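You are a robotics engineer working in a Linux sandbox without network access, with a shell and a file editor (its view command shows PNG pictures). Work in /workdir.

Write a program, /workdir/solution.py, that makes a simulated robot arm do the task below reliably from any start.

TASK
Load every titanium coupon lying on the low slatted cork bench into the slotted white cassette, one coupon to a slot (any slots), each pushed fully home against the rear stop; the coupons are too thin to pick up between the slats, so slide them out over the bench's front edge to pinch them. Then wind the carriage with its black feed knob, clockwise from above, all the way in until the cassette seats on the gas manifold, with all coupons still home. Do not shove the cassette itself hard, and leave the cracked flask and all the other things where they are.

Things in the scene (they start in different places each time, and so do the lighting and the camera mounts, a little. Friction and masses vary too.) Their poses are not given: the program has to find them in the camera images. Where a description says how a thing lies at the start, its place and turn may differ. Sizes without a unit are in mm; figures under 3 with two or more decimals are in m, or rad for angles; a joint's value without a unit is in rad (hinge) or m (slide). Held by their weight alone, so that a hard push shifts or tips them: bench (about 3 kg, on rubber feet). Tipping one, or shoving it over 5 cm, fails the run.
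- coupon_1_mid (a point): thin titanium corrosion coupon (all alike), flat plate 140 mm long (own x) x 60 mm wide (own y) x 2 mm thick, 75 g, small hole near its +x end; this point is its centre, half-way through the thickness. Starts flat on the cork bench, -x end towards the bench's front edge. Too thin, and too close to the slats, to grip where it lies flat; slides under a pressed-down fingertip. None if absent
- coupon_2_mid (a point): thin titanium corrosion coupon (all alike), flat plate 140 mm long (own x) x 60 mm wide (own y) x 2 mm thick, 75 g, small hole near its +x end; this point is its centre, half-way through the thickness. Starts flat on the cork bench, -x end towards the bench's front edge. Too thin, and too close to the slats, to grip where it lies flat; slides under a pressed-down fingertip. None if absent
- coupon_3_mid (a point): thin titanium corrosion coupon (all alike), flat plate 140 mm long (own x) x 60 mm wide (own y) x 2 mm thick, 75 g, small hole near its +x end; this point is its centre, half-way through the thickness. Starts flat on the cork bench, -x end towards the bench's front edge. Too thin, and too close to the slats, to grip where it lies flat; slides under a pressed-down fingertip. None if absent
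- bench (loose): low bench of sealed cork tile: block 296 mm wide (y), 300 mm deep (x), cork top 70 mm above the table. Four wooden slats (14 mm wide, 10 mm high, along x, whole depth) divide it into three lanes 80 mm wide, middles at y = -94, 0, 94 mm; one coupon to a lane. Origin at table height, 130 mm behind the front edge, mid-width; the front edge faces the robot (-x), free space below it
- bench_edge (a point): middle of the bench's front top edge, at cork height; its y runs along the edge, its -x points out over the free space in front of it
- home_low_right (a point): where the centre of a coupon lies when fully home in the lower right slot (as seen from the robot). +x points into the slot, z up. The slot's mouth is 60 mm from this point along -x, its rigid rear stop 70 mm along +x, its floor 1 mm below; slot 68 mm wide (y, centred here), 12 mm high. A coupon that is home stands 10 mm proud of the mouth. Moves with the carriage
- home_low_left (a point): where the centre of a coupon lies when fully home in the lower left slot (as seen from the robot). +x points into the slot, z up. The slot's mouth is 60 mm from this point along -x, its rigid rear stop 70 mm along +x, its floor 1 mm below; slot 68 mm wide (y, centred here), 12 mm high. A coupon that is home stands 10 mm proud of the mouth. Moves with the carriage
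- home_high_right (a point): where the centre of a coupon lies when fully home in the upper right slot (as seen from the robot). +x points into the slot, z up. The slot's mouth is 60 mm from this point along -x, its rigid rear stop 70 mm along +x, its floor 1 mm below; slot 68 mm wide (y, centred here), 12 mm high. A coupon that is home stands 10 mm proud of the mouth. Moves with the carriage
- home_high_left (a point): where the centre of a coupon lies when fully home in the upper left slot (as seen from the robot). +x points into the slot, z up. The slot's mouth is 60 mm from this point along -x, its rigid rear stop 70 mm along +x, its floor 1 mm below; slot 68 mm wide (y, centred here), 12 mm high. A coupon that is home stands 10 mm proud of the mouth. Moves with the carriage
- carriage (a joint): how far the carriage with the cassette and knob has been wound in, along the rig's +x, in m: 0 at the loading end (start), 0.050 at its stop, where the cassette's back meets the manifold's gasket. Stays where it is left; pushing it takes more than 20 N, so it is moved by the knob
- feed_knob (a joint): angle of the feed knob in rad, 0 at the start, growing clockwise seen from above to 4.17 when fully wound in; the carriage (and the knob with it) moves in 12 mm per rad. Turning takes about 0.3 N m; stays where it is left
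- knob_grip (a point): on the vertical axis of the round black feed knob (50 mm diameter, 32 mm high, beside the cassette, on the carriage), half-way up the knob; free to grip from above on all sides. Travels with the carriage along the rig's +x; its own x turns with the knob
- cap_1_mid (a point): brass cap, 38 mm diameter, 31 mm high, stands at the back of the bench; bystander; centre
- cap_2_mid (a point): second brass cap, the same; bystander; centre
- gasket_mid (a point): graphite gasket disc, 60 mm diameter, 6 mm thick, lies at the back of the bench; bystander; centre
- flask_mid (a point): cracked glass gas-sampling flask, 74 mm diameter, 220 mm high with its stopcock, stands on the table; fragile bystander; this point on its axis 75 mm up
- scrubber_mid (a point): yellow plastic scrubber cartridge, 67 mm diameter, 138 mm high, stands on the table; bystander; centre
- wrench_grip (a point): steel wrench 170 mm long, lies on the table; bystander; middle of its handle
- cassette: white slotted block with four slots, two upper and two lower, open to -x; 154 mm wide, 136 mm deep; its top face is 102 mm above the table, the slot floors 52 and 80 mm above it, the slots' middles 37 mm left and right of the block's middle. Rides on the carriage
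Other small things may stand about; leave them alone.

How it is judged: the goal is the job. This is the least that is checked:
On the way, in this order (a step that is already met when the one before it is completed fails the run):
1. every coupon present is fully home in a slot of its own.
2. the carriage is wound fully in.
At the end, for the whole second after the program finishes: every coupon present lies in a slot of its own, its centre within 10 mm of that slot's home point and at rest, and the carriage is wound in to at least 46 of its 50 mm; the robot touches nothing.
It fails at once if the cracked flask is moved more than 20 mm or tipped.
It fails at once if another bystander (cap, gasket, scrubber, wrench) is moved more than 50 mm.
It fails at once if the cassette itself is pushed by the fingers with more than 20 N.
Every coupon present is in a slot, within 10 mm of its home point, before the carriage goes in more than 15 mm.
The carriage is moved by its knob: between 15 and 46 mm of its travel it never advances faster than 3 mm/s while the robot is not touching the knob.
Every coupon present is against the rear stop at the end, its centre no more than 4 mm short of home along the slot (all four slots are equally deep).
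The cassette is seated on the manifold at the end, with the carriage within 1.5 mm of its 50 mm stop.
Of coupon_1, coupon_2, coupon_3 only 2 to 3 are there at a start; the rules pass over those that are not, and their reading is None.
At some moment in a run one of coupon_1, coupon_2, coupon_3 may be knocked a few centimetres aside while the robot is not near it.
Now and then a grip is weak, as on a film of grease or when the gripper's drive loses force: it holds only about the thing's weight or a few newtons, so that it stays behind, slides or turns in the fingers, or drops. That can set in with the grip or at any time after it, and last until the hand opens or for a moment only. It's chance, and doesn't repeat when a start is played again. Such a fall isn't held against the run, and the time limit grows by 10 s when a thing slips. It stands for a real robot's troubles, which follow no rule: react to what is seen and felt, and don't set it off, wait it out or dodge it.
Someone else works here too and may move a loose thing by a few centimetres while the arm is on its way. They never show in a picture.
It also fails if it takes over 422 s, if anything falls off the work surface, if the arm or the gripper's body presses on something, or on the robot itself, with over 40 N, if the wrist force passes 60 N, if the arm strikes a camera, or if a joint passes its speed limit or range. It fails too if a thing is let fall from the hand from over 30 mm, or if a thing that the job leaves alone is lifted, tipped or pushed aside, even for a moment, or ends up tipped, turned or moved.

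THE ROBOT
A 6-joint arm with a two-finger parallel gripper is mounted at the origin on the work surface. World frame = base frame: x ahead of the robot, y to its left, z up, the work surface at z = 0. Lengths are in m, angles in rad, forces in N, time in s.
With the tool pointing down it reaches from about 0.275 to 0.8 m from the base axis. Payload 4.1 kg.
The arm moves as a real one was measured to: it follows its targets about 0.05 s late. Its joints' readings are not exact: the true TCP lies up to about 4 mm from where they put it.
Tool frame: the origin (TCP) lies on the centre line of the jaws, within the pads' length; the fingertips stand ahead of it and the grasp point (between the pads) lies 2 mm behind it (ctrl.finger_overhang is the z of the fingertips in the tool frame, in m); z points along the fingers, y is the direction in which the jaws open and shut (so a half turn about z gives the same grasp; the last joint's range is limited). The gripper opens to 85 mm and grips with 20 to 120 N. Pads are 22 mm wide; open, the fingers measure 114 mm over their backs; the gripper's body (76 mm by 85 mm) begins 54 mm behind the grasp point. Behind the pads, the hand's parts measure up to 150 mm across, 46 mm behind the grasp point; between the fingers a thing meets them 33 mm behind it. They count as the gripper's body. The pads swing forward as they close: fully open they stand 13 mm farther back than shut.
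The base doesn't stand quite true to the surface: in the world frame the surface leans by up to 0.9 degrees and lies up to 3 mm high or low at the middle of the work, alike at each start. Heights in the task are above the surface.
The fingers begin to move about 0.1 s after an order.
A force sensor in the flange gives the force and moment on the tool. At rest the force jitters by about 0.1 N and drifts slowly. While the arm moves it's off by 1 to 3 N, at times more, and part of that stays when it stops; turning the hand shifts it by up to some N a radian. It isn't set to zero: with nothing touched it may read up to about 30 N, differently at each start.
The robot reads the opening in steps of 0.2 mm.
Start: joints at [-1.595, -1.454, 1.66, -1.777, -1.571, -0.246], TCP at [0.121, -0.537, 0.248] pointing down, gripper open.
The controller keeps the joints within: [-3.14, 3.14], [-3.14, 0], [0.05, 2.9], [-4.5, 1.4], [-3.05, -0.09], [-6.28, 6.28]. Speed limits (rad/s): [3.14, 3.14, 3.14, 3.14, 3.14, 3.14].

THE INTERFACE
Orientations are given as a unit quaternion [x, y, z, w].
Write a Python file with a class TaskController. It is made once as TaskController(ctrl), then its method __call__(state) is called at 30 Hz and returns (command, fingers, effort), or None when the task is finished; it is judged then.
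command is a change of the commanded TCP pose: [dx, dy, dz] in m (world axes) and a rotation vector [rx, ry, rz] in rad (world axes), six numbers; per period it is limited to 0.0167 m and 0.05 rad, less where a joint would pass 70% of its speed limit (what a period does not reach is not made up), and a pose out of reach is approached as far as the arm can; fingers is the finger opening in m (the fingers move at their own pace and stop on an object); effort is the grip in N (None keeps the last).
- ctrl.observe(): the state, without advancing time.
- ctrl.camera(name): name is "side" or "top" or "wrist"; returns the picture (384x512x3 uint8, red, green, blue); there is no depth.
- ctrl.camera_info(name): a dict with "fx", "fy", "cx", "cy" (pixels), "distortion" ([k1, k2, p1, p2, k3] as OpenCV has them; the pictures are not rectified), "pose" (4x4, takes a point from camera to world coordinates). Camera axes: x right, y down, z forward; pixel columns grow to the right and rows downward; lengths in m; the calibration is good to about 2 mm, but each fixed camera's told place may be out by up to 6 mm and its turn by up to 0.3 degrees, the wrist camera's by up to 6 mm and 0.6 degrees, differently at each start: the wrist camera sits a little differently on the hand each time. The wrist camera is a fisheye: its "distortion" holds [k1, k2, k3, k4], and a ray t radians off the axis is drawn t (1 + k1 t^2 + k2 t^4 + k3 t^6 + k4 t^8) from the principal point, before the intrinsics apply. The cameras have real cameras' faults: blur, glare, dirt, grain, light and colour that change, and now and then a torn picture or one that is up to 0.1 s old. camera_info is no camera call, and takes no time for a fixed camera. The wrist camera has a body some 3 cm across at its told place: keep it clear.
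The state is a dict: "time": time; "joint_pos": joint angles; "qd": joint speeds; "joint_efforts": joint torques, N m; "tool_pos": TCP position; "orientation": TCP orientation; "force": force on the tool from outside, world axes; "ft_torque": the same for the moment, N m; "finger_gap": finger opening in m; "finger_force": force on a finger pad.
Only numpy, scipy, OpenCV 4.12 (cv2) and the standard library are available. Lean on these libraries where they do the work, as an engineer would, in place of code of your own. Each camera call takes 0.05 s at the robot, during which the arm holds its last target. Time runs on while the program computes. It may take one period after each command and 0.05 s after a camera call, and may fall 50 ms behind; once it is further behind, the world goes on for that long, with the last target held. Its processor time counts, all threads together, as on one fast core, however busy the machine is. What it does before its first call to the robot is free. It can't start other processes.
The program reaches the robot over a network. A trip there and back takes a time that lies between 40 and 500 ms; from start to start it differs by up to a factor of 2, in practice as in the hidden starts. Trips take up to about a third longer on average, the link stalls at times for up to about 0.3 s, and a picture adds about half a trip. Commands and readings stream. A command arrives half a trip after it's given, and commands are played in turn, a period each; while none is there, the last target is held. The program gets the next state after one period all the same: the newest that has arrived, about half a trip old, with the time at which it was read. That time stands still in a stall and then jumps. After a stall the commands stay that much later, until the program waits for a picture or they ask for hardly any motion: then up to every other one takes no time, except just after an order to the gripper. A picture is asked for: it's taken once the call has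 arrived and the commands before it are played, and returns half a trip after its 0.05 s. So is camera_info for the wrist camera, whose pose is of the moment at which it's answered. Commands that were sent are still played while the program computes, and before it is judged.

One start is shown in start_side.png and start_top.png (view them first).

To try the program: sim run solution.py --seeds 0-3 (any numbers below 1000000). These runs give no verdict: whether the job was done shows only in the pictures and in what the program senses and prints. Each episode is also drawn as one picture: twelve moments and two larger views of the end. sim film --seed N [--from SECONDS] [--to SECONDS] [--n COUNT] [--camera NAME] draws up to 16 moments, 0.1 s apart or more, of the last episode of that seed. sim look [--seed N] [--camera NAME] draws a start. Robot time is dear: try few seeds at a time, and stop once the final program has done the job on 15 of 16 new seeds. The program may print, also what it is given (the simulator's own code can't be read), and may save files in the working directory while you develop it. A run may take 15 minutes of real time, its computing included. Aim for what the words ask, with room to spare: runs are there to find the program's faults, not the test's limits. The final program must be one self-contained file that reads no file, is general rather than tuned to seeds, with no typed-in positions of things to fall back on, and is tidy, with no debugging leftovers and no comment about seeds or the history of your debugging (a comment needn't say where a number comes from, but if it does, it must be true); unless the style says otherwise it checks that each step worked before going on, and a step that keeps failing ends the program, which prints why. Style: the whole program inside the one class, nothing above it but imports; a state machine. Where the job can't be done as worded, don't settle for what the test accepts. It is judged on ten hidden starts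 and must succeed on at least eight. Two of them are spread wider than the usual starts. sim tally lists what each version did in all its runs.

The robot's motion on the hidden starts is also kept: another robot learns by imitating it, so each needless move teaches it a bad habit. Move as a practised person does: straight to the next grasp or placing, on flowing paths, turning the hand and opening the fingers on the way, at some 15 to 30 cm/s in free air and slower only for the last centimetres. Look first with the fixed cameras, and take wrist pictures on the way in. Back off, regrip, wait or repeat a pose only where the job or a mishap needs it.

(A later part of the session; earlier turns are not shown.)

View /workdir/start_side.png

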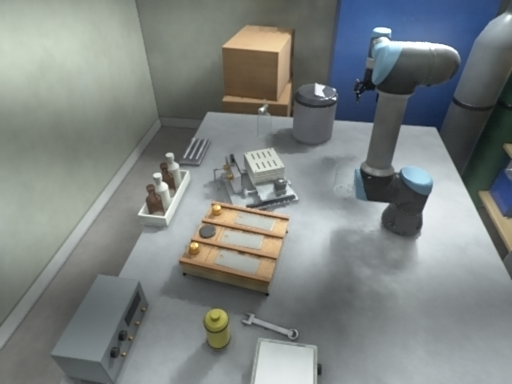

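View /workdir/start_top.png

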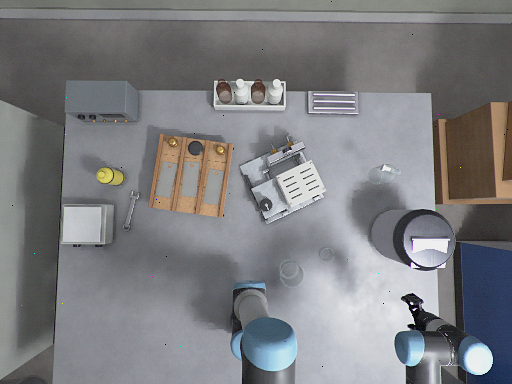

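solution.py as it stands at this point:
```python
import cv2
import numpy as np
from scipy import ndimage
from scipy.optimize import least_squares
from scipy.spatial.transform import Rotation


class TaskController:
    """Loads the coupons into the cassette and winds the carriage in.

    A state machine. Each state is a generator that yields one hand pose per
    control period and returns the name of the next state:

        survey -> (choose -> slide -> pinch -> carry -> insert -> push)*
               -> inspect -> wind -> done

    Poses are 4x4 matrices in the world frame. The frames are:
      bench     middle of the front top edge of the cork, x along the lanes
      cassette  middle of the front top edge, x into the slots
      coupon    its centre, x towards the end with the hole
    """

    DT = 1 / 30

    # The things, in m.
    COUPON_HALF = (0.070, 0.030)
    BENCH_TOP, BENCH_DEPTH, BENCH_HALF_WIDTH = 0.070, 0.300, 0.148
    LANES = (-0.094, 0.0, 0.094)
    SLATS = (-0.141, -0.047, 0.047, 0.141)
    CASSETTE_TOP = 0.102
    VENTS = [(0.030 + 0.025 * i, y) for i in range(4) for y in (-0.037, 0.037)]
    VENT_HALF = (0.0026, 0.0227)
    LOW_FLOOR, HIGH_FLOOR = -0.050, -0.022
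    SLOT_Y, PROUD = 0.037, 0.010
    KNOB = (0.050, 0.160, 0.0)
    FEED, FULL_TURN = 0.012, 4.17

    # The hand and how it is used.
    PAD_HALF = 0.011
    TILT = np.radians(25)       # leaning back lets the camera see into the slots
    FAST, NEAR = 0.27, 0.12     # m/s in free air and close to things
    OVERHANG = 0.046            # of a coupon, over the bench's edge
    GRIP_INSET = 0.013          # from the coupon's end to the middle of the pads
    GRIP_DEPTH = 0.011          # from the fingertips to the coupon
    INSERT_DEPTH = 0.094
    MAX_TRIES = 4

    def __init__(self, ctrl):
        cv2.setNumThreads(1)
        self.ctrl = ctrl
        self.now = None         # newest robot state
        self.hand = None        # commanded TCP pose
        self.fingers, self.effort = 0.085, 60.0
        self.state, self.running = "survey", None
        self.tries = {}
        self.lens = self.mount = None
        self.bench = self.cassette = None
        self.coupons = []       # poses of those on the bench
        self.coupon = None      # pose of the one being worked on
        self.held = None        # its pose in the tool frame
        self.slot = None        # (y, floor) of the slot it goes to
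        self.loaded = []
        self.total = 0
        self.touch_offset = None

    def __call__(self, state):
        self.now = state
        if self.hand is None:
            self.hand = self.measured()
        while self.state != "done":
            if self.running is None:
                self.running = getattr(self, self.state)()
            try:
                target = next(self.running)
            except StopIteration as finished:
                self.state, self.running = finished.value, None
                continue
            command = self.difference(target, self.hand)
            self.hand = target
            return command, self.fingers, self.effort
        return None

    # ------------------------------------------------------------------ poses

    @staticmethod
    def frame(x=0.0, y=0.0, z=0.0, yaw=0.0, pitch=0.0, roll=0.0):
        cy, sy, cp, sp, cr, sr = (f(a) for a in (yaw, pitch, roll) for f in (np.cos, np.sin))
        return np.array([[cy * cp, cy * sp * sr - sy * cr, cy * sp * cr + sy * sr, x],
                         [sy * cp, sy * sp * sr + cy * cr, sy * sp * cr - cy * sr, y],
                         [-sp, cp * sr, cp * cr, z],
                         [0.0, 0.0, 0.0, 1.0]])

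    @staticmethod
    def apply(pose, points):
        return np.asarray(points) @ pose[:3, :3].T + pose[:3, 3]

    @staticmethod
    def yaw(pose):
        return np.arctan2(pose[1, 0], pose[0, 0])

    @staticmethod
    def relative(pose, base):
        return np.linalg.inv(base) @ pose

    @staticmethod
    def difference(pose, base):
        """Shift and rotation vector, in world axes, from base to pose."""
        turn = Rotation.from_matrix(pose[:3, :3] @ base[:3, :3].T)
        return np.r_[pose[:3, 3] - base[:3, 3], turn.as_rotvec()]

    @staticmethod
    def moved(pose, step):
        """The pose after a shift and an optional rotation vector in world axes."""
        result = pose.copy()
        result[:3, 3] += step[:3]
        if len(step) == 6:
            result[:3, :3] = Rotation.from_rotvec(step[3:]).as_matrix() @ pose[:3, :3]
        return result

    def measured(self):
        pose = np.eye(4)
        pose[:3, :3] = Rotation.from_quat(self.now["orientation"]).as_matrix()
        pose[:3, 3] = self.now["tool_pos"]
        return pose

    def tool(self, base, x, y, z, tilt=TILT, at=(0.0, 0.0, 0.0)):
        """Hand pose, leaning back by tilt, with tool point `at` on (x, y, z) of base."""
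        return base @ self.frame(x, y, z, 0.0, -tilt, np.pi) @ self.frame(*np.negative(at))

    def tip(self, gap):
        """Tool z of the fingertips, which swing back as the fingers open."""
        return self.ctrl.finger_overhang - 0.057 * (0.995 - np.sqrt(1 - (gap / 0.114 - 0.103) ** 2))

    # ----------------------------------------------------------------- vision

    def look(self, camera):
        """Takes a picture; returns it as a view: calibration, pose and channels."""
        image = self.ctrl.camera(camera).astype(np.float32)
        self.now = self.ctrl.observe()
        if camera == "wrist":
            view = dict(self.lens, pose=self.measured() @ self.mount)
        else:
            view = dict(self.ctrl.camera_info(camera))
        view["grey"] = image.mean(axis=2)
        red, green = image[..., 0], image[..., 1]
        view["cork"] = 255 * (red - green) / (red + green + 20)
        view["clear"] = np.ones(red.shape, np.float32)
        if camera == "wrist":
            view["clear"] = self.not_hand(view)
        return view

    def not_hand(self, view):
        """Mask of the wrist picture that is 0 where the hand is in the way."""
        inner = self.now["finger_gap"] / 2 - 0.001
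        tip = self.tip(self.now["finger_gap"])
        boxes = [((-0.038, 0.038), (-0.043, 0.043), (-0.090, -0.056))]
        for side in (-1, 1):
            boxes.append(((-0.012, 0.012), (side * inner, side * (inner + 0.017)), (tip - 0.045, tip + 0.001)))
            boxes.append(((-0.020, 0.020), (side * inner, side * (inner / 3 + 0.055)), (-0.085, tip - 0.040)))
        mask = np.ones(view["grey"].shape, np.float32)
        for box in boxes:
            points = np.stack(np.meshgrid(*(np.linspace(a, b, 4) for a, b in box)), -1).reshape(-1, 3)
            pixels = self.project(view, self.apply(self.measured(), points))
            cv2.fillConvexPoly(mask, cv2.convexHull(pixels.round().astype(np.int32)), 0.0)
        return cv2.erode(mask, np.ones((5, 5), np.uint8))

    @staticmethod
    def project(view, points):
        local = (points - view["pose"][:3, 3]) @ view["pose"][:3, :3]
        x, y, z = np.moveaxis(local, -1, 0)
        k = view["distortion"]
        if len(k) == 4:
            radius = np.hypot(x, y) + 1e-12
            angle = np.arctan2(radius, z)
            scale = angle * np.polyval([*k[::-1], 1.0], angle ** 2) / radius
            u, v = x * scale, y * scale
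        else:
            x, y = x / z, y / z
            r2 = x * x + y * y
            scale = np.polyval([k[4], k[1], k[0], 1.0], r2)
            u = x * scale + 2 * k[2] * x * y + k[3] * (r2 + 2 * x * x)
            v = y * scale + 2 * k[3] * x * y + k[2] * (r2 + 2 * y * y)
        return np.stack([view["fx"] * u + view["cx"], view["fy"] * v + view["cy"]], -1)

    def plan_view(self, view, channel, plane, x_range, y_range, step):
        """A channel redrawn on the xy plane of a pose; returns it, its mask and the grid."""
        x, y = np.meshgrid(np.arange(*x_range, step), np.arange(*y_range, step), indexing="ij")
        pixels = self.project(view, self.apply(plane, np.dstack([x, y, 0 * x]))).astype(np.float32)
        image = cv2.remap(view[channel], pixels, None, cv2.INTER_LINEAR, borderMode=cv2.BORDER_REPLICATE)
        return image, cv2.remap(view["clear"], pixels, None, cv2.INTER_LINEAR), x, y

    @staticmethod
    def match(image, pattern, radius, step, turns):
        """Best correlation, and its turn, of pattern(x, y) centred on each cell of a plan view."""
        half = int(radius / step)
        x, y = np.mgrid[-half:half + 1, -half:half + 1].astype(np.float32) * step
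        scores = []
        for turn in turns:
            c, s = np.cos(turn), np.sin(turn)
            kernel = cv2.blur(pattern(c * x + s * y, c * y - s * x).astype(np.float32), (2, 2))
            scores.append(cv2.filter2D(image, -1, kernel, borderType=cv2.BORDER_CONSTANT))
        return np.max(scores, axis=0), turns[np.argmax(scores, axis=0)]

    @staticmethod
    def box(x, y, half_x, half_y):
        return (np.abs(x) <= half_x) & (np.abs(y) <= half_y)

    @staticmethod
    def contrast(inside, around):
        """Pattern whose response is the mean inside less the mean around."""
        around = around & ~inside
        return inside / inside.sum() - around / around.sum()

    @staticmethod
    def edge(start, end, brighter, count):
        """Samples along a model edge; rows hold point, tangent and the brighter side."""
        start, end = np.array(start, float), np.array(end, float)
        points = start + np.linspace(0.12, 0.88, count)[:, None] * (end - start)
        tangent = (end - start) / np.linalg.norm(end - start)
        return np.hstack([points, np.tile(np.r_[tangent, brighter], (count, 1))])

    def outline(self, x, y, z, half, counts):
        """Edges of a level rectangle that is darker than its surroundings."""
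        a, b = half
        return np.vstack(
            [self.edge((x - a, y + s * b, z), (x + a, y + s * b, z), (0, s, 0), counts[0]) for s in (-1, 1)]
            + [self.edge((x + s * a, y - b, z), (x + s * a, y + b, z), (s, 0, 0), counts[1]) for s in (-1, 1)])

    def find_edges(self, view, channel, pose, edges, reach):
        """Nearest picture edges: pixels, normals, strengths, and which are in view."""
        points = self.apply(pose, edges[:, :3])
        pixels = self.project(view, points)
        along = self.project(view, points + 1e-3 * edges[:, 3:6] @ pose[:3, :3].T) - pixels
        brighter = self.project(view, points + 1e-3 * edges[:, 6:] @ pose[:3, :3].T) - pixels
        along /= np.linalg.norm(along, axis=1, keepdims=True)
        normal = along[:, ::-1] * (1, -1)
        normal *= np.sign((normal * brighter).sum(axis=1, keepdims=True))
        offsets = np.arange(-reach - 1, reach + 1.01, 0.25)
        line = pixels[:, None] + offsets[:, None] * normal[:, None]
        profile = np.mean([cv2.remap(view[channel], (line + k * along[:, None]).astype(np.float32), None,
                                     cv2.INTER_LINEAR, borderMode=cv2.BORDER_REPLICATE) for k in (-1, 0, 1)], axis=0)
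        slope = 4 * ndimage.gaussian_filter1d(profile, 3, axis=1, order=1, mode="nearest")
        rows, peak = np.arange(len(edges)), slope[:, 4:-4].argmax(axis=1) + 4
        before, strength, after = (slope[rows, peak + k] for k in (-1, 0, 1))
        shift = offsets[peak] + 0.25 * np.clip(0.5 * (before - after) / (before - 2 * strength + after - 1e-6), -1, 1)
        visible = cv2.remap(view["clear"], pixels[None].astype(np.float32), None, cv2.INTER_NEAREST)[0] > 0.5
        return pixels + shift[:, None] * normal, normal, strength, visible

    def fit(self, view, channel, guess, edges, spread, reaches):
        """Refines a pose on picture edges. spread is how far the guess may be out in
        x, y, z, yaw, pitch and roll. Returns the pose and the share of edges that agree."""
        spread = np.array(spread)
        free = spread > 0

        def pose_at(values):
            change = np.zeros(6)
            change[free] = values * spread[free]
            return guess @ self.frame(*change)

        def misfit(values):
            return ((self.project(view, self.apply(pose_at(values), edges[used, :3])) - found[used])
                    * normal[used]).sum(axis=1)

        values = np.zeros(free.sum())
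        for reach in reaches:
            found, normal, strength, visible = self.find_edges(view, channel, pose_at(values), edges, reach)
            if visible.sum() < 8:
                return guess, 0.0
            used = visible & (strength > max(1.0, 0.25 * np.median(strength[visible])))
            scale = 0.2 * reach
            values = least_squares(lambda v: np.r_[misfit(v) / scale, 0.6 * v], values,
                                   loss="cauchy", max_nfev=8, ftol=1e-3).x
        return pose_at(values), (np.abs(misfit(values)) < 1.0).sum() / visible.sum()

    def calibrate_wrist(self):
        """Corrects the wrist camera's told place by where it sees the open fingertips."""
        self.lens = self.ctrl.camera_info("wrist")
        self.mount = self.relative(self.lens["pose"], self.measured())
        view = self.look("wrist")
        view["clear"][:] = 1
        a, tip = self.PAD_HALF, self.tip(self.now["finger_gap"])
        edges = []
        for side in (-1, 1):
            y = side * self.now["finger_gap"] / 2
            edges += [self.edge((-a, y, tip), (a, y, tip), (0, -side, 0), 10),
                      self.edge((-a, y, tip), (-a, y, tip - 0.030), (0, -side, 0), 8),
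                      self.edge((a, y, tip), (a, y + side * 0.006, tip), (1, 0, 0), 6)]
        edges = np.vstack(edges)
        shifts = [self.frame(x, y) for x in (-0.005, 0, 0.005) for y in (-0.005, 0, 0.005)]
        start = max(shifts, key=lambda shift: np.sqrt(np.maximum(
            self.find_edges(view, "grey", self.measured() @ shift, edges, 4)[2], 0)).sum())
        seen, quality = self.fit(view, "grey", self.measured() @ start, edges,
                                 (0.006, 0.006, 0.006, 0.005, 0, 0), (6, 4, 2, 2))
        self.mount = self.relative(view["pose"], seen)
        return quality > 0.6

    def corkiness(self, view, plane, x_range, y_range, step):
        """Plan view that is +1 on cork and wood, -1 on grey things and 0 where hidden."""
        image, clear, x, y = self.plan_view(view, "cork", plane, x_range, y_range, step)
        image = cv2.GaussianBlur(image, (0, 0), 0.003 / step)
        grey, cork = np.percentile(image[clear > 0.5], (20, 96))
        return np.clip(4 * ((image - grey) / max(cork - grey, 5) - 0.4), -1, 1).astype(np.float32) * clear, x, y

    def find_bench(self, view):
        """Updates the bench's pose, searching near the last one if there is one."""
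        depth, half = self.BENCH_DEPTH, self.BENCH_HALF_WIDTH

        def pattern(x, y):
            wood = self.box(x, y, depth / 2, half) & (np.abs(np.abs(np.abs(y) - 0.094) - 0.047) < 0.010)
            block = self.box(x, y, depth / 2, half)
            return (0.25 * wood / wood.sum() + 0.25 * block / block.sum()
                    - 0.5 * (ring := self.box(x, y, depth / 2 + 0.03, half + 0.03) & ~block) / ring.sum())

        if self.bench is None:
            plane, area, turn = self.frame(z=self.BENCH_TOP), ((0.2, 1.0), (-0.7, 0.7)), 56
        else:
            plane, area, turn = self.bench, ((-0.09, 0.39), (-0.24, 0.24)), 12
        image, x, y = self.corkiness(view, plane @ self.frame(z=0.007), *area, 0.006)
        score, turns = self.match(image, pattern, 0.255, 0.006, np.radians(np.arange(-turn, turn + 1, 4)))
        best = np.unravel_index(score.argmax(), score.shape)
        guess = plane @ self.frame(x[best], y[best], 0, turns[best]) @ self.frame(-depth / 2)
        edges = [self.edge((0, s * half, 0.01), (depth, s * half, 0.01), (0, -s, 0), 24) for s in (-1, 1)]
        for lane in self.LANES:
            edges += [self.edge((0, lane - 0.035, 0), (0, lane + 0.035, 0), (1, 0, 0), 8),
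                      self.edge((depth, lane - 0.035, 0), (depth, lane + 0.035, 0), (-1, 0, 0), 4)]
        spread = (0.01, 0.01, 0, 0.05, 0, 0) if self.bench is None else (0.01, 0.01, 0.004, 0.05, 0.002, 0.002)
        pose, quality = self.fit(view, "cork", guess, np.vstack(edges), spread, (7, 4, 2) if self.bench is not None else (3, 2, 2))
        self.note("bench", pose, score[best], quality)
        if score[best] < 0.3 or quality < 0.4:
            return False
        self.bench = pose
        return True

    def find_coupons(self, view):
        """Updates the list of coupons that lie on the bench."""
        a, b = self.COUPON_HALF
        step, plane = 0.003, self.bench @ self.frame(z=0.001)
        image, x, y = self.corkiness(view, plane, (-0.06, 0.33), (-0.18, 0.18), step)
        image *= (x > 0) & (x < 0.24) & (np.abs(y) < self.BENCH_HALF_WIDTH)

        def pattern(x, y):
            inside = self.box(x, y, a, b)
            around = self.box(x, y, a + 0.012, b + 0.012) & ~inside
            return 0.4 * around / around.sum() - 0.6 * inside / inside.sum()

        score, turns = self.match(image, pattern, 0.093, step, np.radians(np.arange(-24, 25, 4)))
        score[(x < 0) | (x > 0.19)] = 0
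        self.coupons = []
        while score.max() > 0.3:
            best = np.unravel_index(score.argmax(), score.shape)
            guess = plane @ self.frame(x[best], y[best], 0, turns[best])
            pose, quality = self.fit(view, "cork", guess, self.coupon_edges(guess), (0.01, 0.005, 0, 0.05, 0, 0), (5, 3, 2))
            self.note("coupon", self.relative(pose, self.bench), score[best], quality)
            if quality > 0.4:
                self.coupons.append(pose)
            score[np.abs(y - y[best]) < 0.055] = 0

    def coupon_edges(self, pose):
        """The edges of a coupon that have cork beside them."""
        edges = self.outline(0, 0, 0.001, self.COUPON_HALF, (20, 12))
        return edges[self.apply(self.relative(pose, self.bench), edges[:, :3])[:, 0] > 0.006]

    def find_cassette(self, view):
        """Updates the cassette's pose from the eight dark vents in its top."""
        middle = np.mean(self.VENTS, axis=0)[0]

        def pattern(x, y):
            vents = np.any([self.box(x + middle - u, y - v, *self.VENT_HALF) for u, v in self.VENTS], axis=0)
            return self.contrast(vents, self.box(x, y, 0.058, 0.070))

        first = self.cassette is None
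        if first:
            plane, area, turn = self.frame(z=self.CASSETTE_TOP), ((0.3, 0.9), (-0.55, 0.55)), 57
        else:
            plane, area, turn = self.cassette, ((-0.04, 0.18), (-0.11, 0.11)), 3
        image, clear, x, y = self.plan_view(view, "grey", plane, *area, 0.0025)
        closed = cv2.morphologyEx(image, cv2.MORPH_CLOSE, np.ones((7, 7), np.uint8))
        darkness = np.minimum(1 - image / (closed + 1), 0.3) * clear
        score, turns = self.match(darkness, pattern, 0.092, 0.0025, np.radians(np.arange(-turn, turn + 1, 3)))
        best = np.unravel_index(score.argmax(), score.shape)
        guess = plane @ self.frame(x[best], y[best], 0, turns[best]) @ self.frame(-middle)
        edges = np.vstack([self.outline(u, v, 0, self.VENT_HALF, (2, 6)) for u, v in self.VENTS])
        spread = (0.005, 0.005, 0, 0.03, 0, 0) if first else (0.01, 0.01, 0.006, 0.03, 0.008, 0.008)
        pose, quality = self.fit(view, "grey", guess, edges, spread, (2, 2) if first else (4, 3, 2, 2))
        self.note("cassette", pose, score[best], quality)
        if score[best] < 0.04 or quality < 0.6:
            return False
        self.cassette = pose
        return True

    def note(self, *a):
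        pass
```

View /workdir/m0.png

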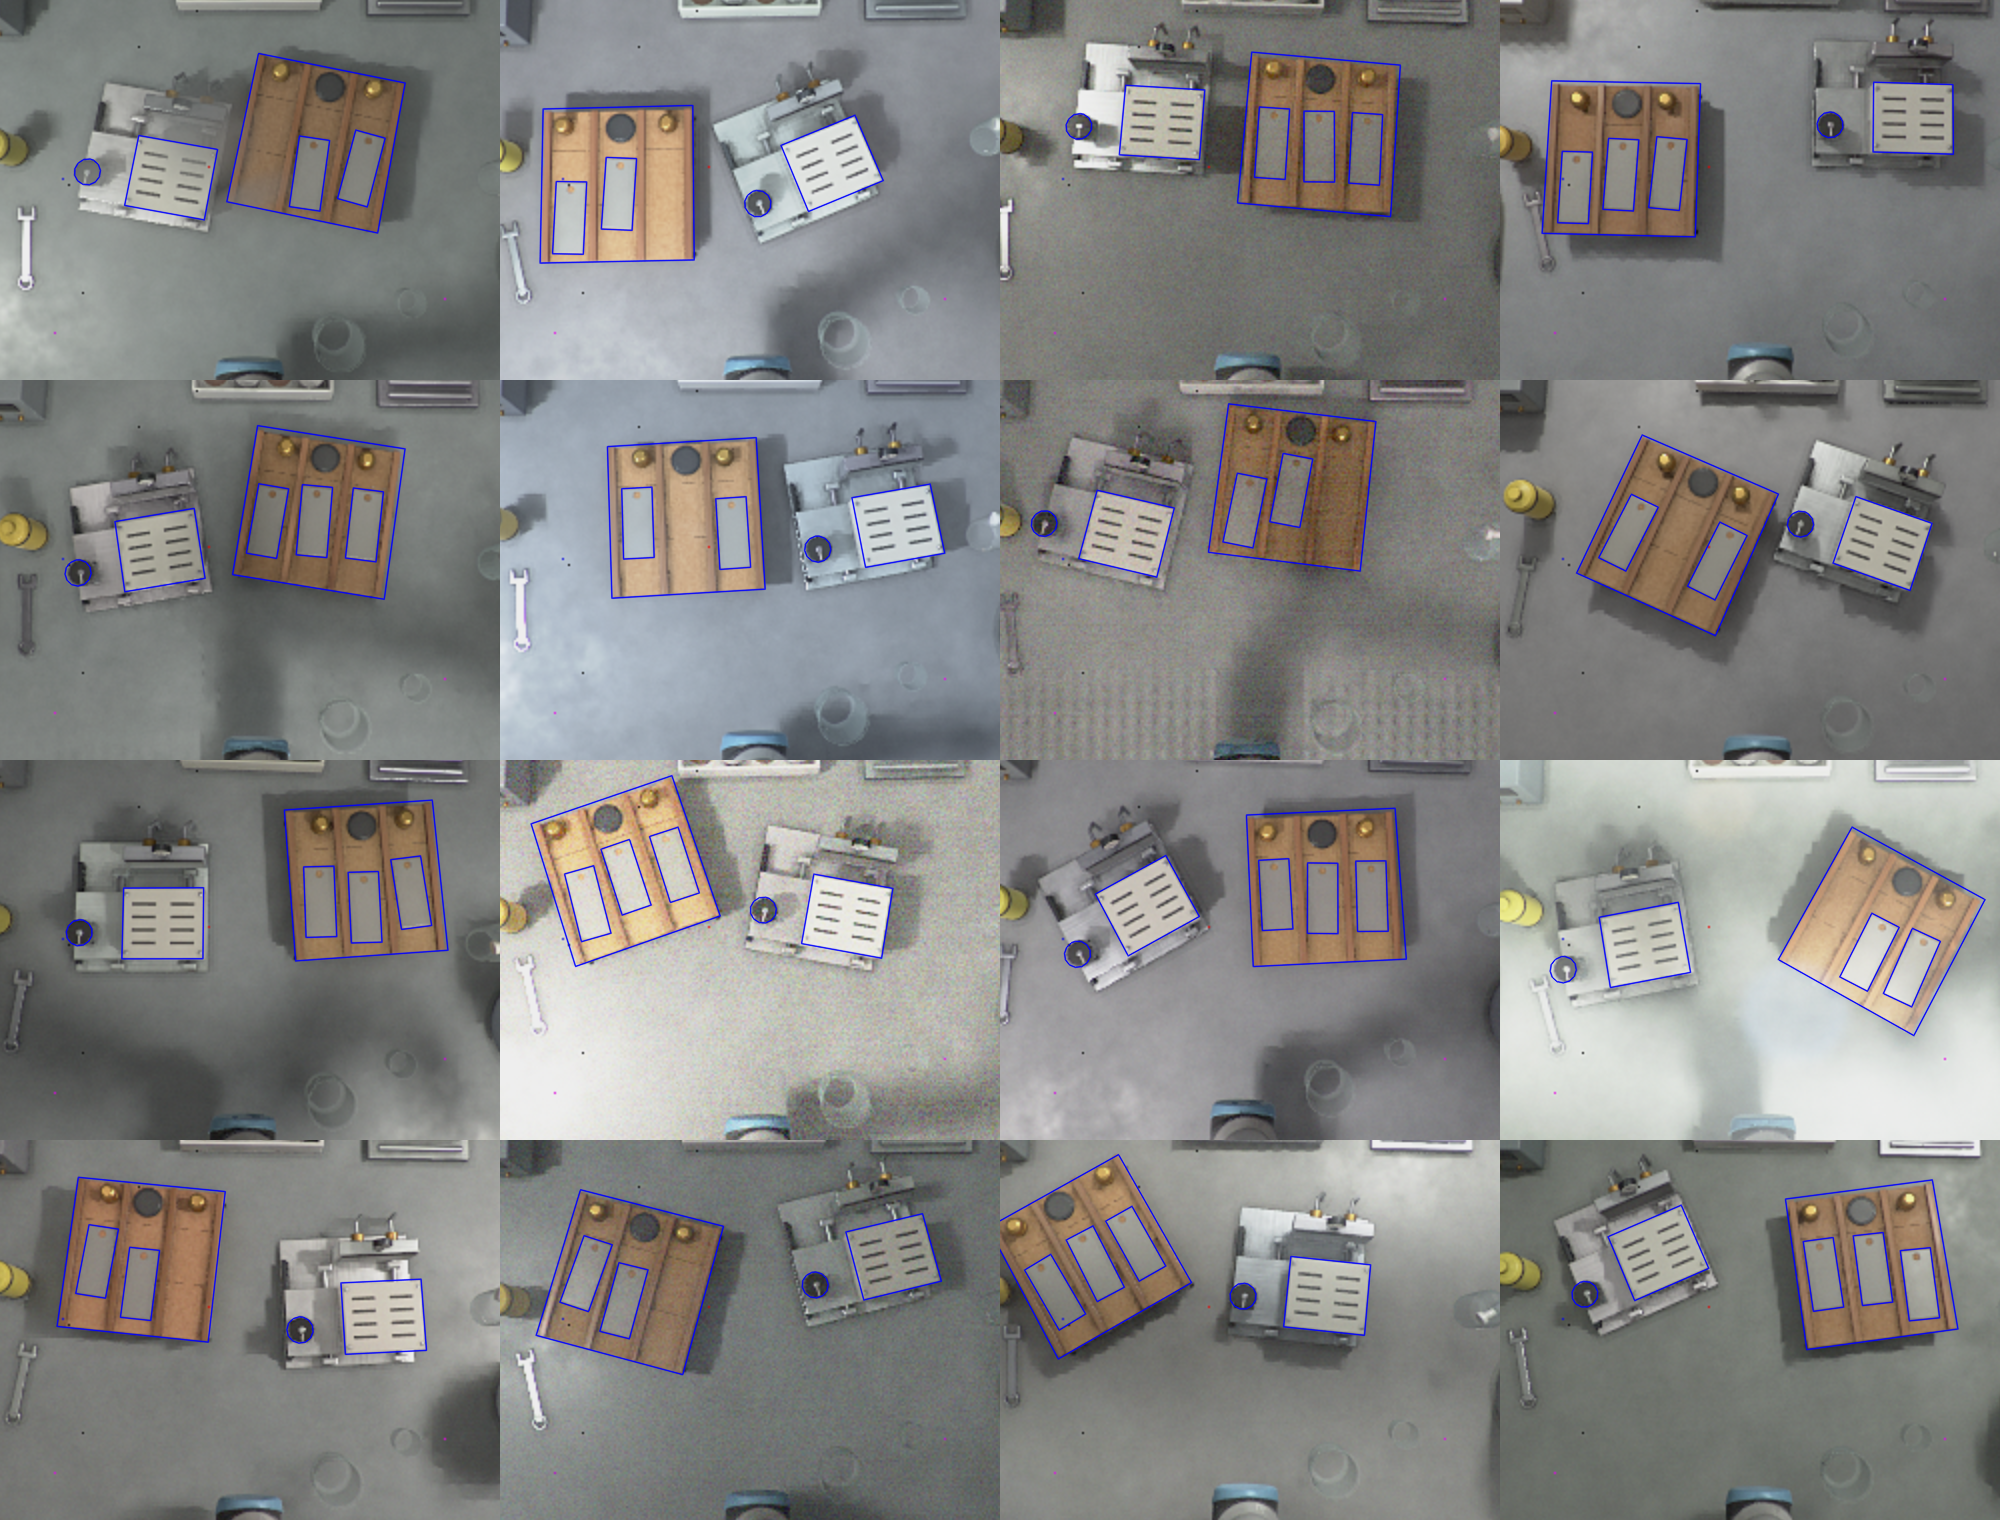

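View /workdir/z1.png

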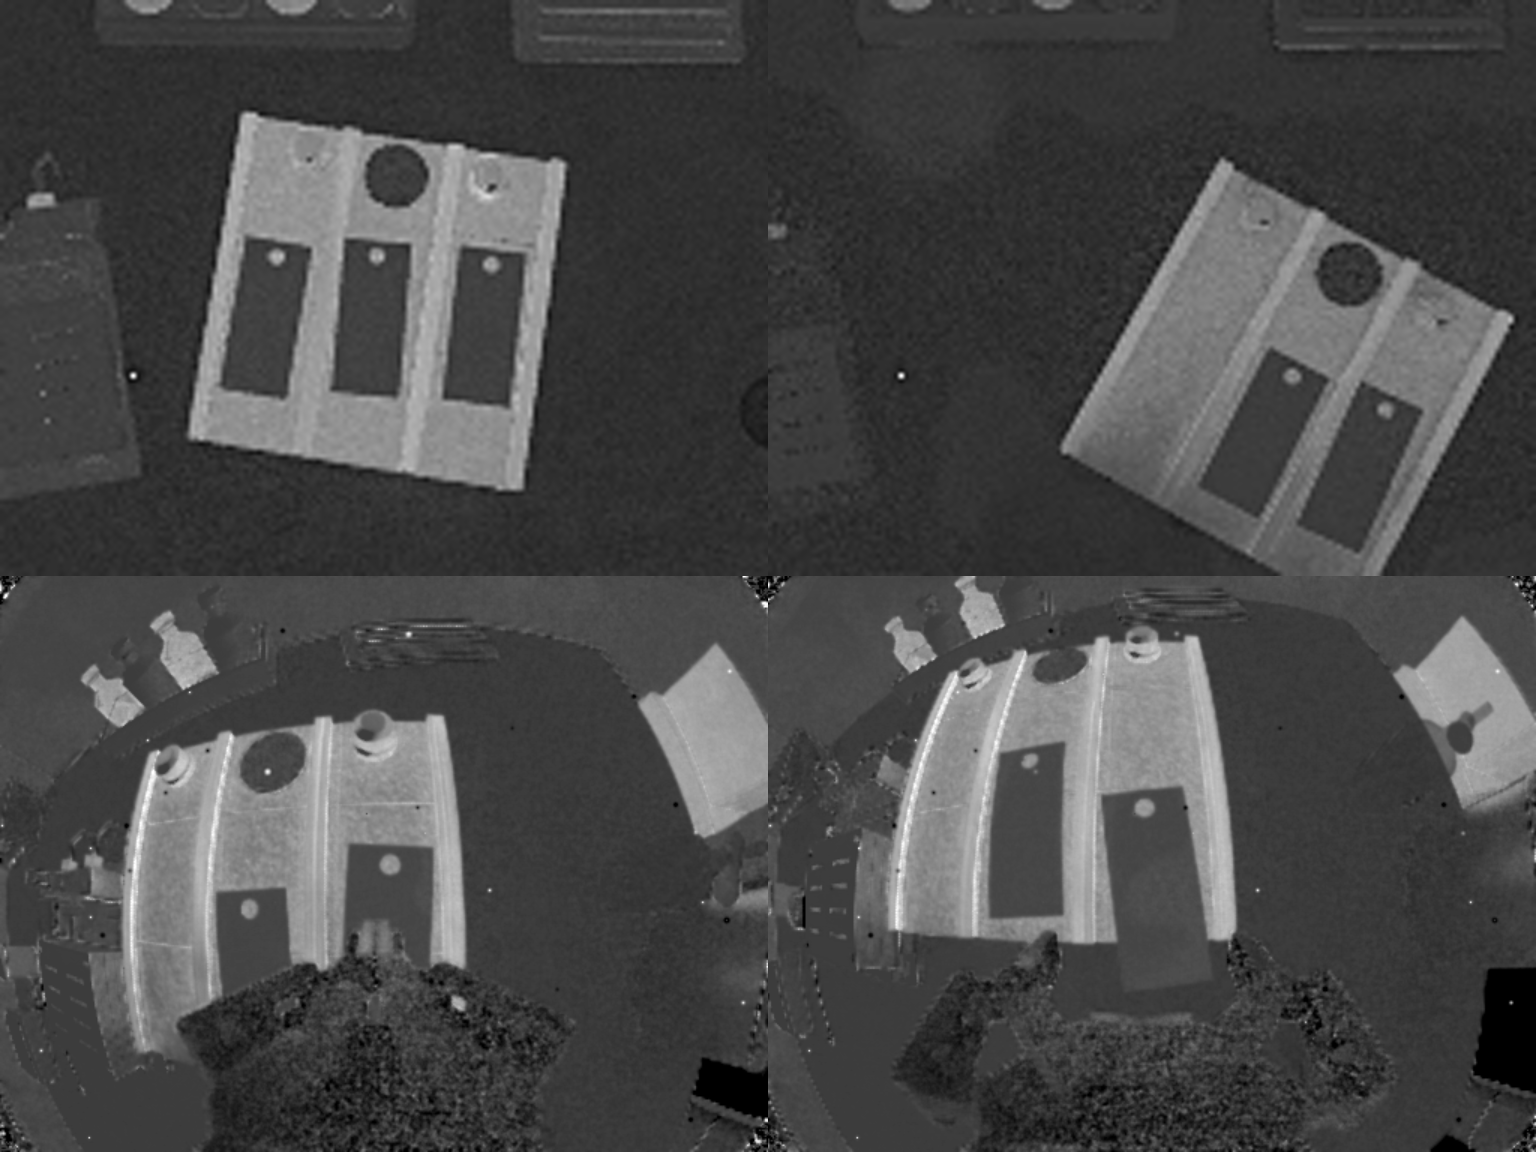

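```bash
cd /workdir; python3 - <<'E'
s=open('solution.py').read()
s=s.replace("np.radians(25)       # leaning back lets the camera see into the slots","np.radians(15)       # leaning back keeps the knuckles off the cassette")
s=s.replace("""        self.touch_offset = None
""","""        self.touch_offset = None
        self.patterns = {
            "bench": self.kernels(self.bench_pattern, 0.255, 0.006, 56, 4),
            "coupon": self.kernels(self.coupon_pattern, 0.093, 0.003, 24, 4),
            "cassette": self.kernels(self.cassette_pattern, 0.092, 0.0025, 57, 3),
        }
""")
a=s.index("    @staticmethod\n    def match(");b=s.index("    @staticmethod\n    def edge(")
s=s[:a]+'''    @staticmethod
    def kernels(pattern, radius, step, max_degrees, degrees):
        """pattern(x, y) drawn at a range of turns, as {turn: kernel}."""
        half = int(radius / step)
        x, y = np.mgrid[-half:half + 1, -half:half + 1] * step
        result = {}
        for turn in np.radians(np.arange(-max_degrees, max_degrees + 1, degrees)):
            c, s = np.cos(turn), np.sin(turn)
            result[turn] = pattern(c * x + s * y, c * y - s * x).astype(np.float32)
        return result

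    def match(self, image, name, max_turn=np.pi):
        """Best response of a pattern, and its turn, centred on each cell of a plan view."""
        turns = np.array([turn for turn in self.patterns[name] if abs(turn) <= max_turn])
        scores = [cv2.filter2D(image, -1, self.patterns[name][turn], borderType=cv2.BORDER_CONSTANT)
                  for turn in turns]
        return np.max(scores, axis=0), turns[np.argmax(scores, axis=0)]

    @staticmethod
    def box(x, y, half_x, half_y):
        return (np.abs(x) <= half_x) & (np.abs(y) <= half_y)

    def bench_pattern(self, x, y):
        a, b = self.BENCH_DEPTH / 2, self.BENCH_HALF_WIDTH
        block = self.box(x, y, a, b)
        slats = np.any([self.box(x, y - v, a, 0.010) for v in self.SLATS], axis=0)
        around = self.box(x, y, a + 0.03, b + 0.03) & ~block
        return 0.4 * slats / slats.sum() + 0.1 * block / block.sum() - 0.5 * around / around.sum()

    def coupon_pattern(self, x, y):
        a, b = self.COUPON_HALF
        inside = self.box(x, y, a, b)
        around = self.box(x, y, a + 0.012, b + 0.012) & ~inside
        return 0.4 * around / around.sum() - 0.6 * inside / inside.sum()

    def cassette_pattern(self, x, y):
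        vents = np.any([self.box(x + self.VENT_MIDDLE - u, y - v, *self.VENT_HALF) for u, v in self.VENTS], axis=0)
        around = self.box(x, y, 0.058, 0.070) & ~vents
        return vents / vents.sum() - around / around.sum()

'''+s[b:]
s=s.replace("    VENT_HALF = (0.0026, 0.0227)\n","    VENT_HALF, VENT_MIDDLE = (0.0026, 0.0227), 0.0675\n")
a=s.index("    def find_bench(")
s=s[:a]+'''    def find_bench(self, view):
        """Updates the bench's pose, searching near the last one if there is one."""
        depth, half = self.BENCH_DEPTH, self.BENCH_HALF_WIDTH
        first = self.bench is None
        if first:
            plane, area, max_turn = self.frame(z=self.BENCH_TOP), ((0.2, 1.0), (-0.7, 0.7)), np.pi
        else:
            plane, area, max_turn = self.bench, ((-0.09, 0.39), (-0.24, 0.24)), 0.3
        image, x, y = self.corkiness(view, plane @ self.frame(z=0.007), *area, 0.006)
        score, turns = self.match(image, "bench", max_turn)
        best = np.unravel_index(score.argmax(), score.shape)
        guess = plane @ self.frame(x[best], y[best], 0, turns[best]) @ self.frame(-depth / 2)
        edges = [self.edge((0, s * half, 0.01), (depth, s * half, 0.01), (0, -s, 0), 24) for s in (-1, 1)]
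        for lane in self.LANES:
            edges += [self.edge((0, lane - 0.035, 0), (0, lane + 0.035, 0), (1, 0, 0), 8),
                      self.edge((depth, lane - 0.035, 0), (depth, lane + 0.035, 0), (-1, 0, 0), 4)]
        if first:
            pose, quality = self.fit(view, "cork", guess, np.vstack(edges), (0.02, 0.01, 0, 0.05, 0, 0), (6, 4, 2))
        else:
            pose, quality = self.fit(view, "cork", guess, np.vstack(edges),
                                     (0.02, 0.01, 0.005, 0.05, 0.001, 0.001), (12, 6, 3, 2))
        self.note("bench", pose, score[best], quality)
        if score[best] < 0.3 or quality < 0.5:
            return False
        self.bench = pose
        return True

    def find_coupons(self, view):
        """The coupons seen on the bench, as poses in the bench frame."""
        plane = self.bench @ self.frame(z=0.001)
        image, x, y = self.corkiness(view, plane, (-0.06, 0.33), (-0.18, 0.18), 0.003)
        image *= (x > 0) & (x < 0.24) & (np.abs(y) < self.BENCH_HALF_WIDTH)
        score, turns = self.match(image, "coupon")
        score[(x < 0) | (x > 0.19)] = 0
        coupons = []
        while score.max() > 0.3:
            best = np.unravel_index(score.argmax(), score.shape)
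            guess = self.frame(x[best], y[best], 0.001, turns[best])
            edges = self.outline(0, 0, 0.001, self.COUPON_HALF, (20, 12))
            edges = edges[self.apply(guess, edges[:, :3])[:, 0] > 0.006]
            pose, quality = self.fit(view, "cork", self.bench @ guess, edges, (0.01, 0.005, 0, 0.05, 0, 0), (6, 3, 2))
            self.note("coupon", self.relative(pose, self.bench), score[best], quality)
            if quality > 0.4:
                coupons.append(self.relative(pose, self.bench))
            score[np.abs(y - y[best]) < 0.055] = 0
        return coupons

    def find_cassette(self, view):
        """Updates the cassette's pose from the eight dark vents in its top."""
        first = self.cassette is None
        if first:
            plane, area, max_turn = self.frame(z=self.CASSETTE_TOP), ((0.3, 0.9), (-0.55, 0.55)), np.pi
        else:
            plane, area, max_turn = self.cassette, ((-0.04, 0.22), (-0.11, 0.11)), 0.06
        image, clear, x, y = self.plan_view(view, "grey", plane, *area, 0.0025)
        closed = cv2.morphologyEx(image, cv2.MORPH_CLOSE, np.ones((7, 7), np.uint8))
        score, turns = self.match(np.minimum(1 - image / (closed + 1), 0.3) * clear, "cassette", max_turn)
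        best = np.unravel_index(score.argmax(), score.shape)
        guess = plane @ self.frame(x[best], y[best], 0, turns[best]) @ self.frame(-self.VENT_MIDDLE)
        edges = np.vstack([self.outline(u, v, 0, self.VENT_HALF, (2, 6)) for u, v in self.VENTS])
        if first:
            pose, quality = self.fit(view, "grey", guess, edges, (0.005, 0.005, 0, 0.03, 0, 0), (2, 2))
        else:
            pose, quality = self.fit(view, "grey", guess, edges, (0.01, 0.01, 0.006, 0.03, 0.008, 0.008), (4, 3, 2, 2))
        self.note("cassette", pose, score[best], quality)
        if score[best] < 0.08 or quality < 0.6:
            return False
        self.cassette = pose
        return True

    def note(self, *a):
        pass

    # ----------------------------------------------------------------- motion

    def path(self, *legs, blend=0.4):
        """One pose per period through legs of (pose, speed), with the corners rounded."""
        points = np.array([np.zeros(6)] + [self.difference(pose, self.hand) for pose, _ in legs])
        steps = np.diff(points, axis=0)
        lengths = np.maximum(np.linalg.norm(steps[:, :3], axis=1), 0.22 * np.linalg.norm(steps[:, 3:], axis=1))
        times = np.r_[0, np.cumsum(lengths / [speed for _, speed in legs] + 1e-6)]
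        window = np.hanning(round(blend / self.DT) + 2)[1:-1]
        ticks = np.arange(2 - len(window), times[-1] / self.DT + len(window)) * self.DT
        track = [np.convolve(np.interp(ticks, times, axis), window / window.sum(), "valid") for axis in points.T]
        return [self.moved(self.hand, step) for step in np.transpose(track)]

    def glide(self, *legs, blend=0.4):
        yield from self.path(*legs, blend=blend)

    def hold(self, seconds, until=lambda: False):
        for _ in range(round(seconds / self.DT)):
            if until():
                return
            yield self.hand

    def wrist_picture(self):
        yield from self.hold(0.13)
        return self.look("wrist")

    def feel(self, target, speed, clear, leash, limit):
        """Moves straight towards target until something pushes back by limit.

        Contact is not expected over the first `clear` metres. Past them the
        command stays within `leash` of the last reading, which bounds the force
        however late the readings are. Returns the force met, or None."""
        start, step = self.hand, self.difference(target, self.hand)
        length = np.linalg.norm(step[:3])
        direction = step[:3] / length
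        sent = pace = 0.0
        rest, waited = None, 0
        while waited < 45:
            reached = (self.now["tool_pos"] - start[:3, 3]) @ direction
            push = -self.now["force"] @ direction
            if rest is None or reached < 0:
                rest = push
            if push - rest > (limit if reached > clear - 0.001 else max(limit, 8.0)):
                return push - rest
            if reached < clear - 0.001:
                rest += 0.2 * np.clip(push - rest, -1, 1)
            if reached > length - 0.0007:
                break
            bound = min(max(reached + leash, min(reached + 0.03, clear)), length + 0.001)
            pace = np.clip((bound - sent) / 0.1, 0, min(speed, pace + 0.4 * self.DT))
            sent = min(sent + pace * self.DT, length)
            waited = waited + 1 if pace < 1e-4 or sent == length else 0
            yield self.moved(start, step * sent / length)
        return None

    def close_on(self, width):
        """Shuts the fingers; returns whether they stopped on a thing of this width."""
        self.fingers = width - 0.012
        yield from self.hold(2.0, lambda: self.now["finger_force"] > 0.5 * self.effort
                             or self.now["finger_gap"] < width - 0.006)
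        return abs(self.now["finger_gap"] - width) < 0.004

    def open_to(self, gap):
        """Opens the fingers and waits until they have let go."""
        before, self.fingers = self.now["finger_gap"], gap
        yield from self.hold(1.5, lambda: self.now["finger_gap"] > min(before + 0.002, gap - 0.002))

    # ----------------------------------------------------------------- states

    def retry(self, state, why):
        """The state to go to after a failed step; ends the program if it keeps failing."""
        self.tries[why] = self.tries.get(why, 0) + 1
        if self.tries[why] >= self.MAX_TRIES:
            print(f"Giving up: {why}.")
            return "done"
        print(f"{self.now['time']:.1f} s: {why}; trying again.")
        return state

    def survey(self):
        """Finds everything from above and calibrates the wrist camera."""
        self.bench = self.cassette = None
        view = self.look("top")
        if not (self.find_bench(view) and self.find_cassette(view)):
            return self.retry("survey", "the bench or the cassette cannot be found")
        self.coupons = self.find_coupons(view)
        if len(self.coupons) not in (2, 3):
            return self.retry("survey", "two or three coupons should be on the bench")
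        if not self.calibrate_wrist():
            return self.retry("survey", "the wrist camera does not see the fingers")
        yield self.hand
        return "approach"

    def approach(self):
        """Goes to the nearest coupon and looks at it on the way in."""
        self.coupon = min(self.coupons, key=lambda c: np.linalg.norm((self.bench @ c - self.hand)[:3, 3]))
        above = self.tool(self.bench, 0.0, self.coupon[1, 3], 0.075)
        self.fingers = 0.0
        if self.hand[2, 3] > 0.2:
            middle = self.moved(self.hand, 0.55 * self.difference(above, self.hand))
            middle[:3, 3] = [0.30, -0.27, 0.25]
            yield from self.glide((middle, self.FAST), (above, self.FAST), blend=0.7)
        else:
            yield from self.glide((self.moved(self.hand, self.cassette[:3, :3] @ (-0.03, 0, 0.14 - self.hand[2, 3])), self.FAST), (above, self.FAST))
        return "locate"

    def locate(self):
        view = yield from self.wrist_picture()
        if not self.find_bench(view):
            return self.retry("locate", "the bench is not seen")
        seen = [c for c in self.find_coupons(view) if abs(c[1, 3] - self.coupon[1, 3]) < 0.05]
        if not seen:
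            return self.retry("locate", "the coupon is not seen")
        self.coupons = [c for c in self.coupons if c is not self.coupon] + seen[:1]
        self.coupon = seen[0]
        return "pinch" if self.COUPON_HALF[0] - self.coupon[0, 3] > self.OVERHANG - 0.010 else "slide"

    def slide(self):
        """Presses the shut fingertips on the coupon and draws it over the edge."""
        corner = (-self.PAD_HALF, 0, self.tip(0))
        x, y = self.coupon[:2, 3]
        top = 0.002 + (self.touch_offset or 0.0)
        margin = 0.004 if self.touch_offset is None else 0.002
        self.fingers = 0.0
        yield from self.glide((self.tool(self.bench, x, y, top + 0.020, at=corner), self.FAST),
                              (self.tool(self.bench, x, y, top + margin + 0.002, at=corner), self.NEAR))
        force = yield from self.feel(self.tool(self.bench, x, y, top - 0.008, at=corner), 0.02, 0.002, 0.0016, 3.0)
        if force is None:
            return self.retry("approach", "the coupon is not felt")
        rest = self.now["force"][2] - force
        height = self.apply(self.relative(self.measured(), self.bench), corner)[2] + force * 4e-5
        self.note("touch", height - 0.002, force)
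        self.touch_offset = height - 0.002
        pressed = height - 0.0008
        yield self.tool(self.bench, x, y, pressed, at=corner)
        lane = min(self.LANES, key=lambda middle: abs(middle - y))
        end = self.COUPON_HALF[0] - self.OVERHANG
        lift = 0.0
        for pose in self.path((self.tool(self.bench, end - 0.001, lane, pressed, at=corner), 0.08)):
            lift += np.clip(self.now["force"][2] - rest - 8.0, -8, 8) * 3e-6
            yield self.moved(pose, (0, 0, lift))
        yield from self.hold(0.07)
        self.fingers = 0.078
        yield from self.glide((self.tool(self.bench, end, lane, 0.022, at=corner), self.NEAR),
                              (self.tool(self.bench, -self.OVERHANG + 0.005, lane, 0.035), self.FAST))
        return "locate"

    def grip_pose(self, coupon, up=0.0):
        """Hand pose that holds a coupon by its long edges, at the end without the hole."""
        return self.tool(coupon, self.GRIP_INSET - self.COUPON_HALF[0], 0, up,
                         at=(0, 0, self.tip(2 * self.COUPON_HALF[1]) - self.GRIP_DEPTH))

    def pinch(self):
        """Grips the overhanging end of the coupon."""
        coupon = self.bench @ self.frame(z=self.touch_offset or 0.0) @ self.coupon
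        self.fingers, self.effort = 0.078, 60.0
        yield from self.glide((self.grip_pose(coupon, 0.018), self.NEAR), (self.grip_pose(coupon), self.NEAR), blend=0.3)
        if not (yield from self.close_on(2 * self.COUPON_HALF[1])):
            yield from self.open_to(0.078)
            yield from self.glide((self.grip_pose(coupon, 0.035), self.NEAR))
            return self.retry("locate", "the pinch misses the coupon")
        self.held = self.relative(coupon, self.grip_pose(coupon))
        self.coupons = [c for c in self.coupons if c is not self.coupon]
        return "carry"

    def nose_at(self, depth, height, dip=0.0):
        """Hand pose with the held coupon's nose this deep in the slot and this high over its floor."""
        y, floor = self.slot
        coupon = self.cassette @ self.frame(depth, y, floor + height, 0, dip) @ self.frame(-self.COUPON_HALF[0])
        return coupon @ np.linalg.inv(self.held)

    def carry(self):
        """Brings the coupon before its slot, where the cassette's top is in view."""
        high = [(y, self.HIGH_FLOOR) for y in (-self.SLOT_Y, self.SLOT_Y) if (y, self.HIGH_FLOOR) not in self.loaded]
        slots = high if len(self.coupons) < len(high) else [(y, self.LOW_FLOOR) for y in (-self.SLOT_Y, self.SLOT_Y)]
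        side = self.relative(self.hand, self.cassette)[1, 3]
        self.slot = min(slots, key=lambda slot: abs(slot[0] - side))
        before = self.nose_at(-0.020, 0.025 - self.slot[1])
        up = self.moved(self.hand, (0, 0, 0.015))
        out = self.moved(self.hand, self.bench[:3, :3] @ (-0.03, 0, 0.055))
        yield from self.glide((up, self.NEAR), (out, self.FAST), (before, self.FAST))
        return "aim"

    def aim(self):
        view = yield from self.wrist_picture()
        if not self.find_cassette(view):
            return self.retry("aim", "the cassette is not seen")
        return "insert"

    def insert(self):
        """Feeds the coupon into its slot as far as the fingers allow, and lets go."""
        dip = 0.1 if self.slot[1] == self.LOW_FLOOR else 0.02
        yield from self.glide((self.nose_at(-0.016, 0.010, dip), self.FAST), (self.nose_at(-0.006, 0.0055, dip), self.NEAR))
        force = yield from self.feel(self.nose_at(0.004, 0.0055, dip), 0.04, 0.003, 0.005, 4.0)
        if force is None:
            force = yield from self.feel(self.nose_at(self.INSERT_DEPTH, 0.004), 0.10, 0.09, 0.005, 10.0)
        if force is not None:
            self.note("blocked", force)
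            self.look("wrist")
            return "done"
        self.note("inserted")
        self.look("wrist")
        yield from self.open_to(0.072)
        return "push"

    def push(self):
        """Pushes the coupon against the rear stop with the sides of the fingertips."""
        y, floor = self.slot
        gap = 0.024
        side = (self.PAD_HALF, 0, self.tip(gap) - 0.006)
        end = self.INSERT_DEPTH - 2 * self.COUPON_HALF[0]
        for pose in self.path((self.tool(self.cassette, end - 0.010, y, floor + 0.001, at=side), self.NEAR)):
            if self.apply(self.relative(pose, self.cassette), side)[0] < end - 0.001:
                self.fingers = gap
            yield pose
        yield from self.hold(1.5, lambda: self.now["finger_gap"] < 0.055)
        force = yield from self.feel(self.tool(self.cassette, 0.005 - self.PROUD, y, floor + 0.001, at=side),
                                     0.08, -self.PROUD - end + 0.0075, 0.002, 4.0)
        stop = self.apply(self.relative(self.measured(), self.cassette), side)[0]
        self.note("stop", stop, force)
        self.loaded.append(self.slot)
        self.tries.clear()
        yield from self.glide((self.moved(self.hand, -0.02 * self.cassette[:3, 0]), self.NEAR))
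        return "approach" if self.coupons else "inspect"

    def inspect(self):
        self.fingers = 0.075
        yield from self.glide((self.tool(self.cassette, -0.10, 0.04, 0.04), self.FAST))
        view = yield from self.wrist_picture()
        self.find_cassette(view)
        return "wind"

    def wind(self):
        def at(turn, travel, up=0.0):
            return self.cassette @ self.frame(*self.KNOB) @ self.frame(travel, 0, up - 0.008, 1.2 - turn, 0, np.pi)
        yield from self.glide((at(0, 0, 0.04), self.FAST), (at(0, 0), self.NEAR))
        self.effort = 40.0
        yield from self.close_on(0.050)
        for turn in np.r_[np.arange(0, 3.9, 0.033), np.arange(3.9, 4.4, 0.01)]:
            yield at(turn, min(turn, self.FULL_TURN) * self.FEED)
        yield from self.hold(0.5)
        yield from self.open_to(0.075)
        yield from self.glide((at(4.4, 0.05, 0.05), self.NEAR))
        view = yield from self.wrist_picture()
        self.find_cassette(view)
        return "done"
'''
open('solution.py','w').write(s)
E
cat > devtail.py <<'E'


import pickle as _pk, time as _tm
_Base = TaskController
class TaskController(_Base):
    def __init__(s, ctrl):
        super().__init__(ctrl); s.log=[]; s.pics=[]; s.last=None; s.id=None
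        np.set_printoptions(precision=4,suppress=True,linewidth=160)
    def look(s, cam):
        c=s.ctrl
        class P:
            finger_overhang=c.finger_overhang
            observe=c.observe; camera_info=c.camera_info
            def camera(q,n):
                q.im=c.camera(n); return q.im
        p=P(); s.ctrl=p
        try: v=super().look(cam)
        finally: s.ctrl=c
        s.pics.append(dict(cam=cam,im=p.im,info={k:x for k,x in v.items() if k in('fx','fy','cx','cy','distortion','pose')},st=s.now,tag=f'{s.state} {s.now["time"]:.1f}',
            mem={k:(list(x) if isinstance(x,list) else x) for k,x in vars(s).items() if k not in('log','pics','patterns','ctrl','running','first_view')}))
        return v
    def note(s,n,*a):
        o=[]
        for x in a:
            if isinstance(x,np.ndarray) and x.shape==(4,4): o.append(f'{np.round(x[:3,3]*1e3,1)} {np.round(Rotation.from_matrix(x[:3,:3]).as_euler("ZYX",degrees=True),2)}')
            elif isinstance(x,(float,np.floating)): o.append(f'{x:.4f}')
            else: o.append(str(x))
        print(f'  {s.now["time"]:.1f} {s.state}:',n,*o)
    def __call__(s, st):
        if s.id is None: s.id=_tm.strftime('%H%M%S')+f'_{abs(st["force"][0])*100:.0f}'; print('id',s.id)
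        try: r=super().__call__(st)
        except Exception:
            import traceback; print(traceback.format_exc()); r=None
        s.log.append(dict(st,hand=s.hand,state=s.state,fingers=s.fingers))
        if r is None: _pk.dump((s.log,s.pics),open(f'/workdir/d/{s.id}.pkl','wb'))
        return r
E
cat > go.sh <<'E'
cat ${SRC:-solution.py} devtail.py $2 > dev.py; sim run dev.py --seeds $1
E
sh go.sh 2
```

```text
seed 2: ran (1.64 s)
  peaks (forces smoothed over 0.04 s; joint_speed as a share of its limit): {'wrist_N': 0.03, 'joint_speed': 0.0}
  printed:
    id 081941_65
    Traceback (most recent call last):
      File "/workdir/dev.py", line 675, in __call__
        try: r=super().__call__(st)
               ~~~~~~~~~~~~~~~~^^^^
      File "/workdir/dev.py", line 79, in __call__
        target = next(self.running)
      File "/workdir/dev.py", line 481, in survey
        view = self.look("top")
      File "/workdir/dev.py", line 661, in look
        try: v=super().look(cam)
               ~~~~~~~~~~~~^^^^^
      File "/workdir/dev.py", line 144, in look
        self.now = self.ctrl.observe()
                   ~~~~~~~~~~~~~~~~~^^
    TypeError: make.<locals>.<lambda>() takes 0 positional arguments but 1 was given
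1 run
```

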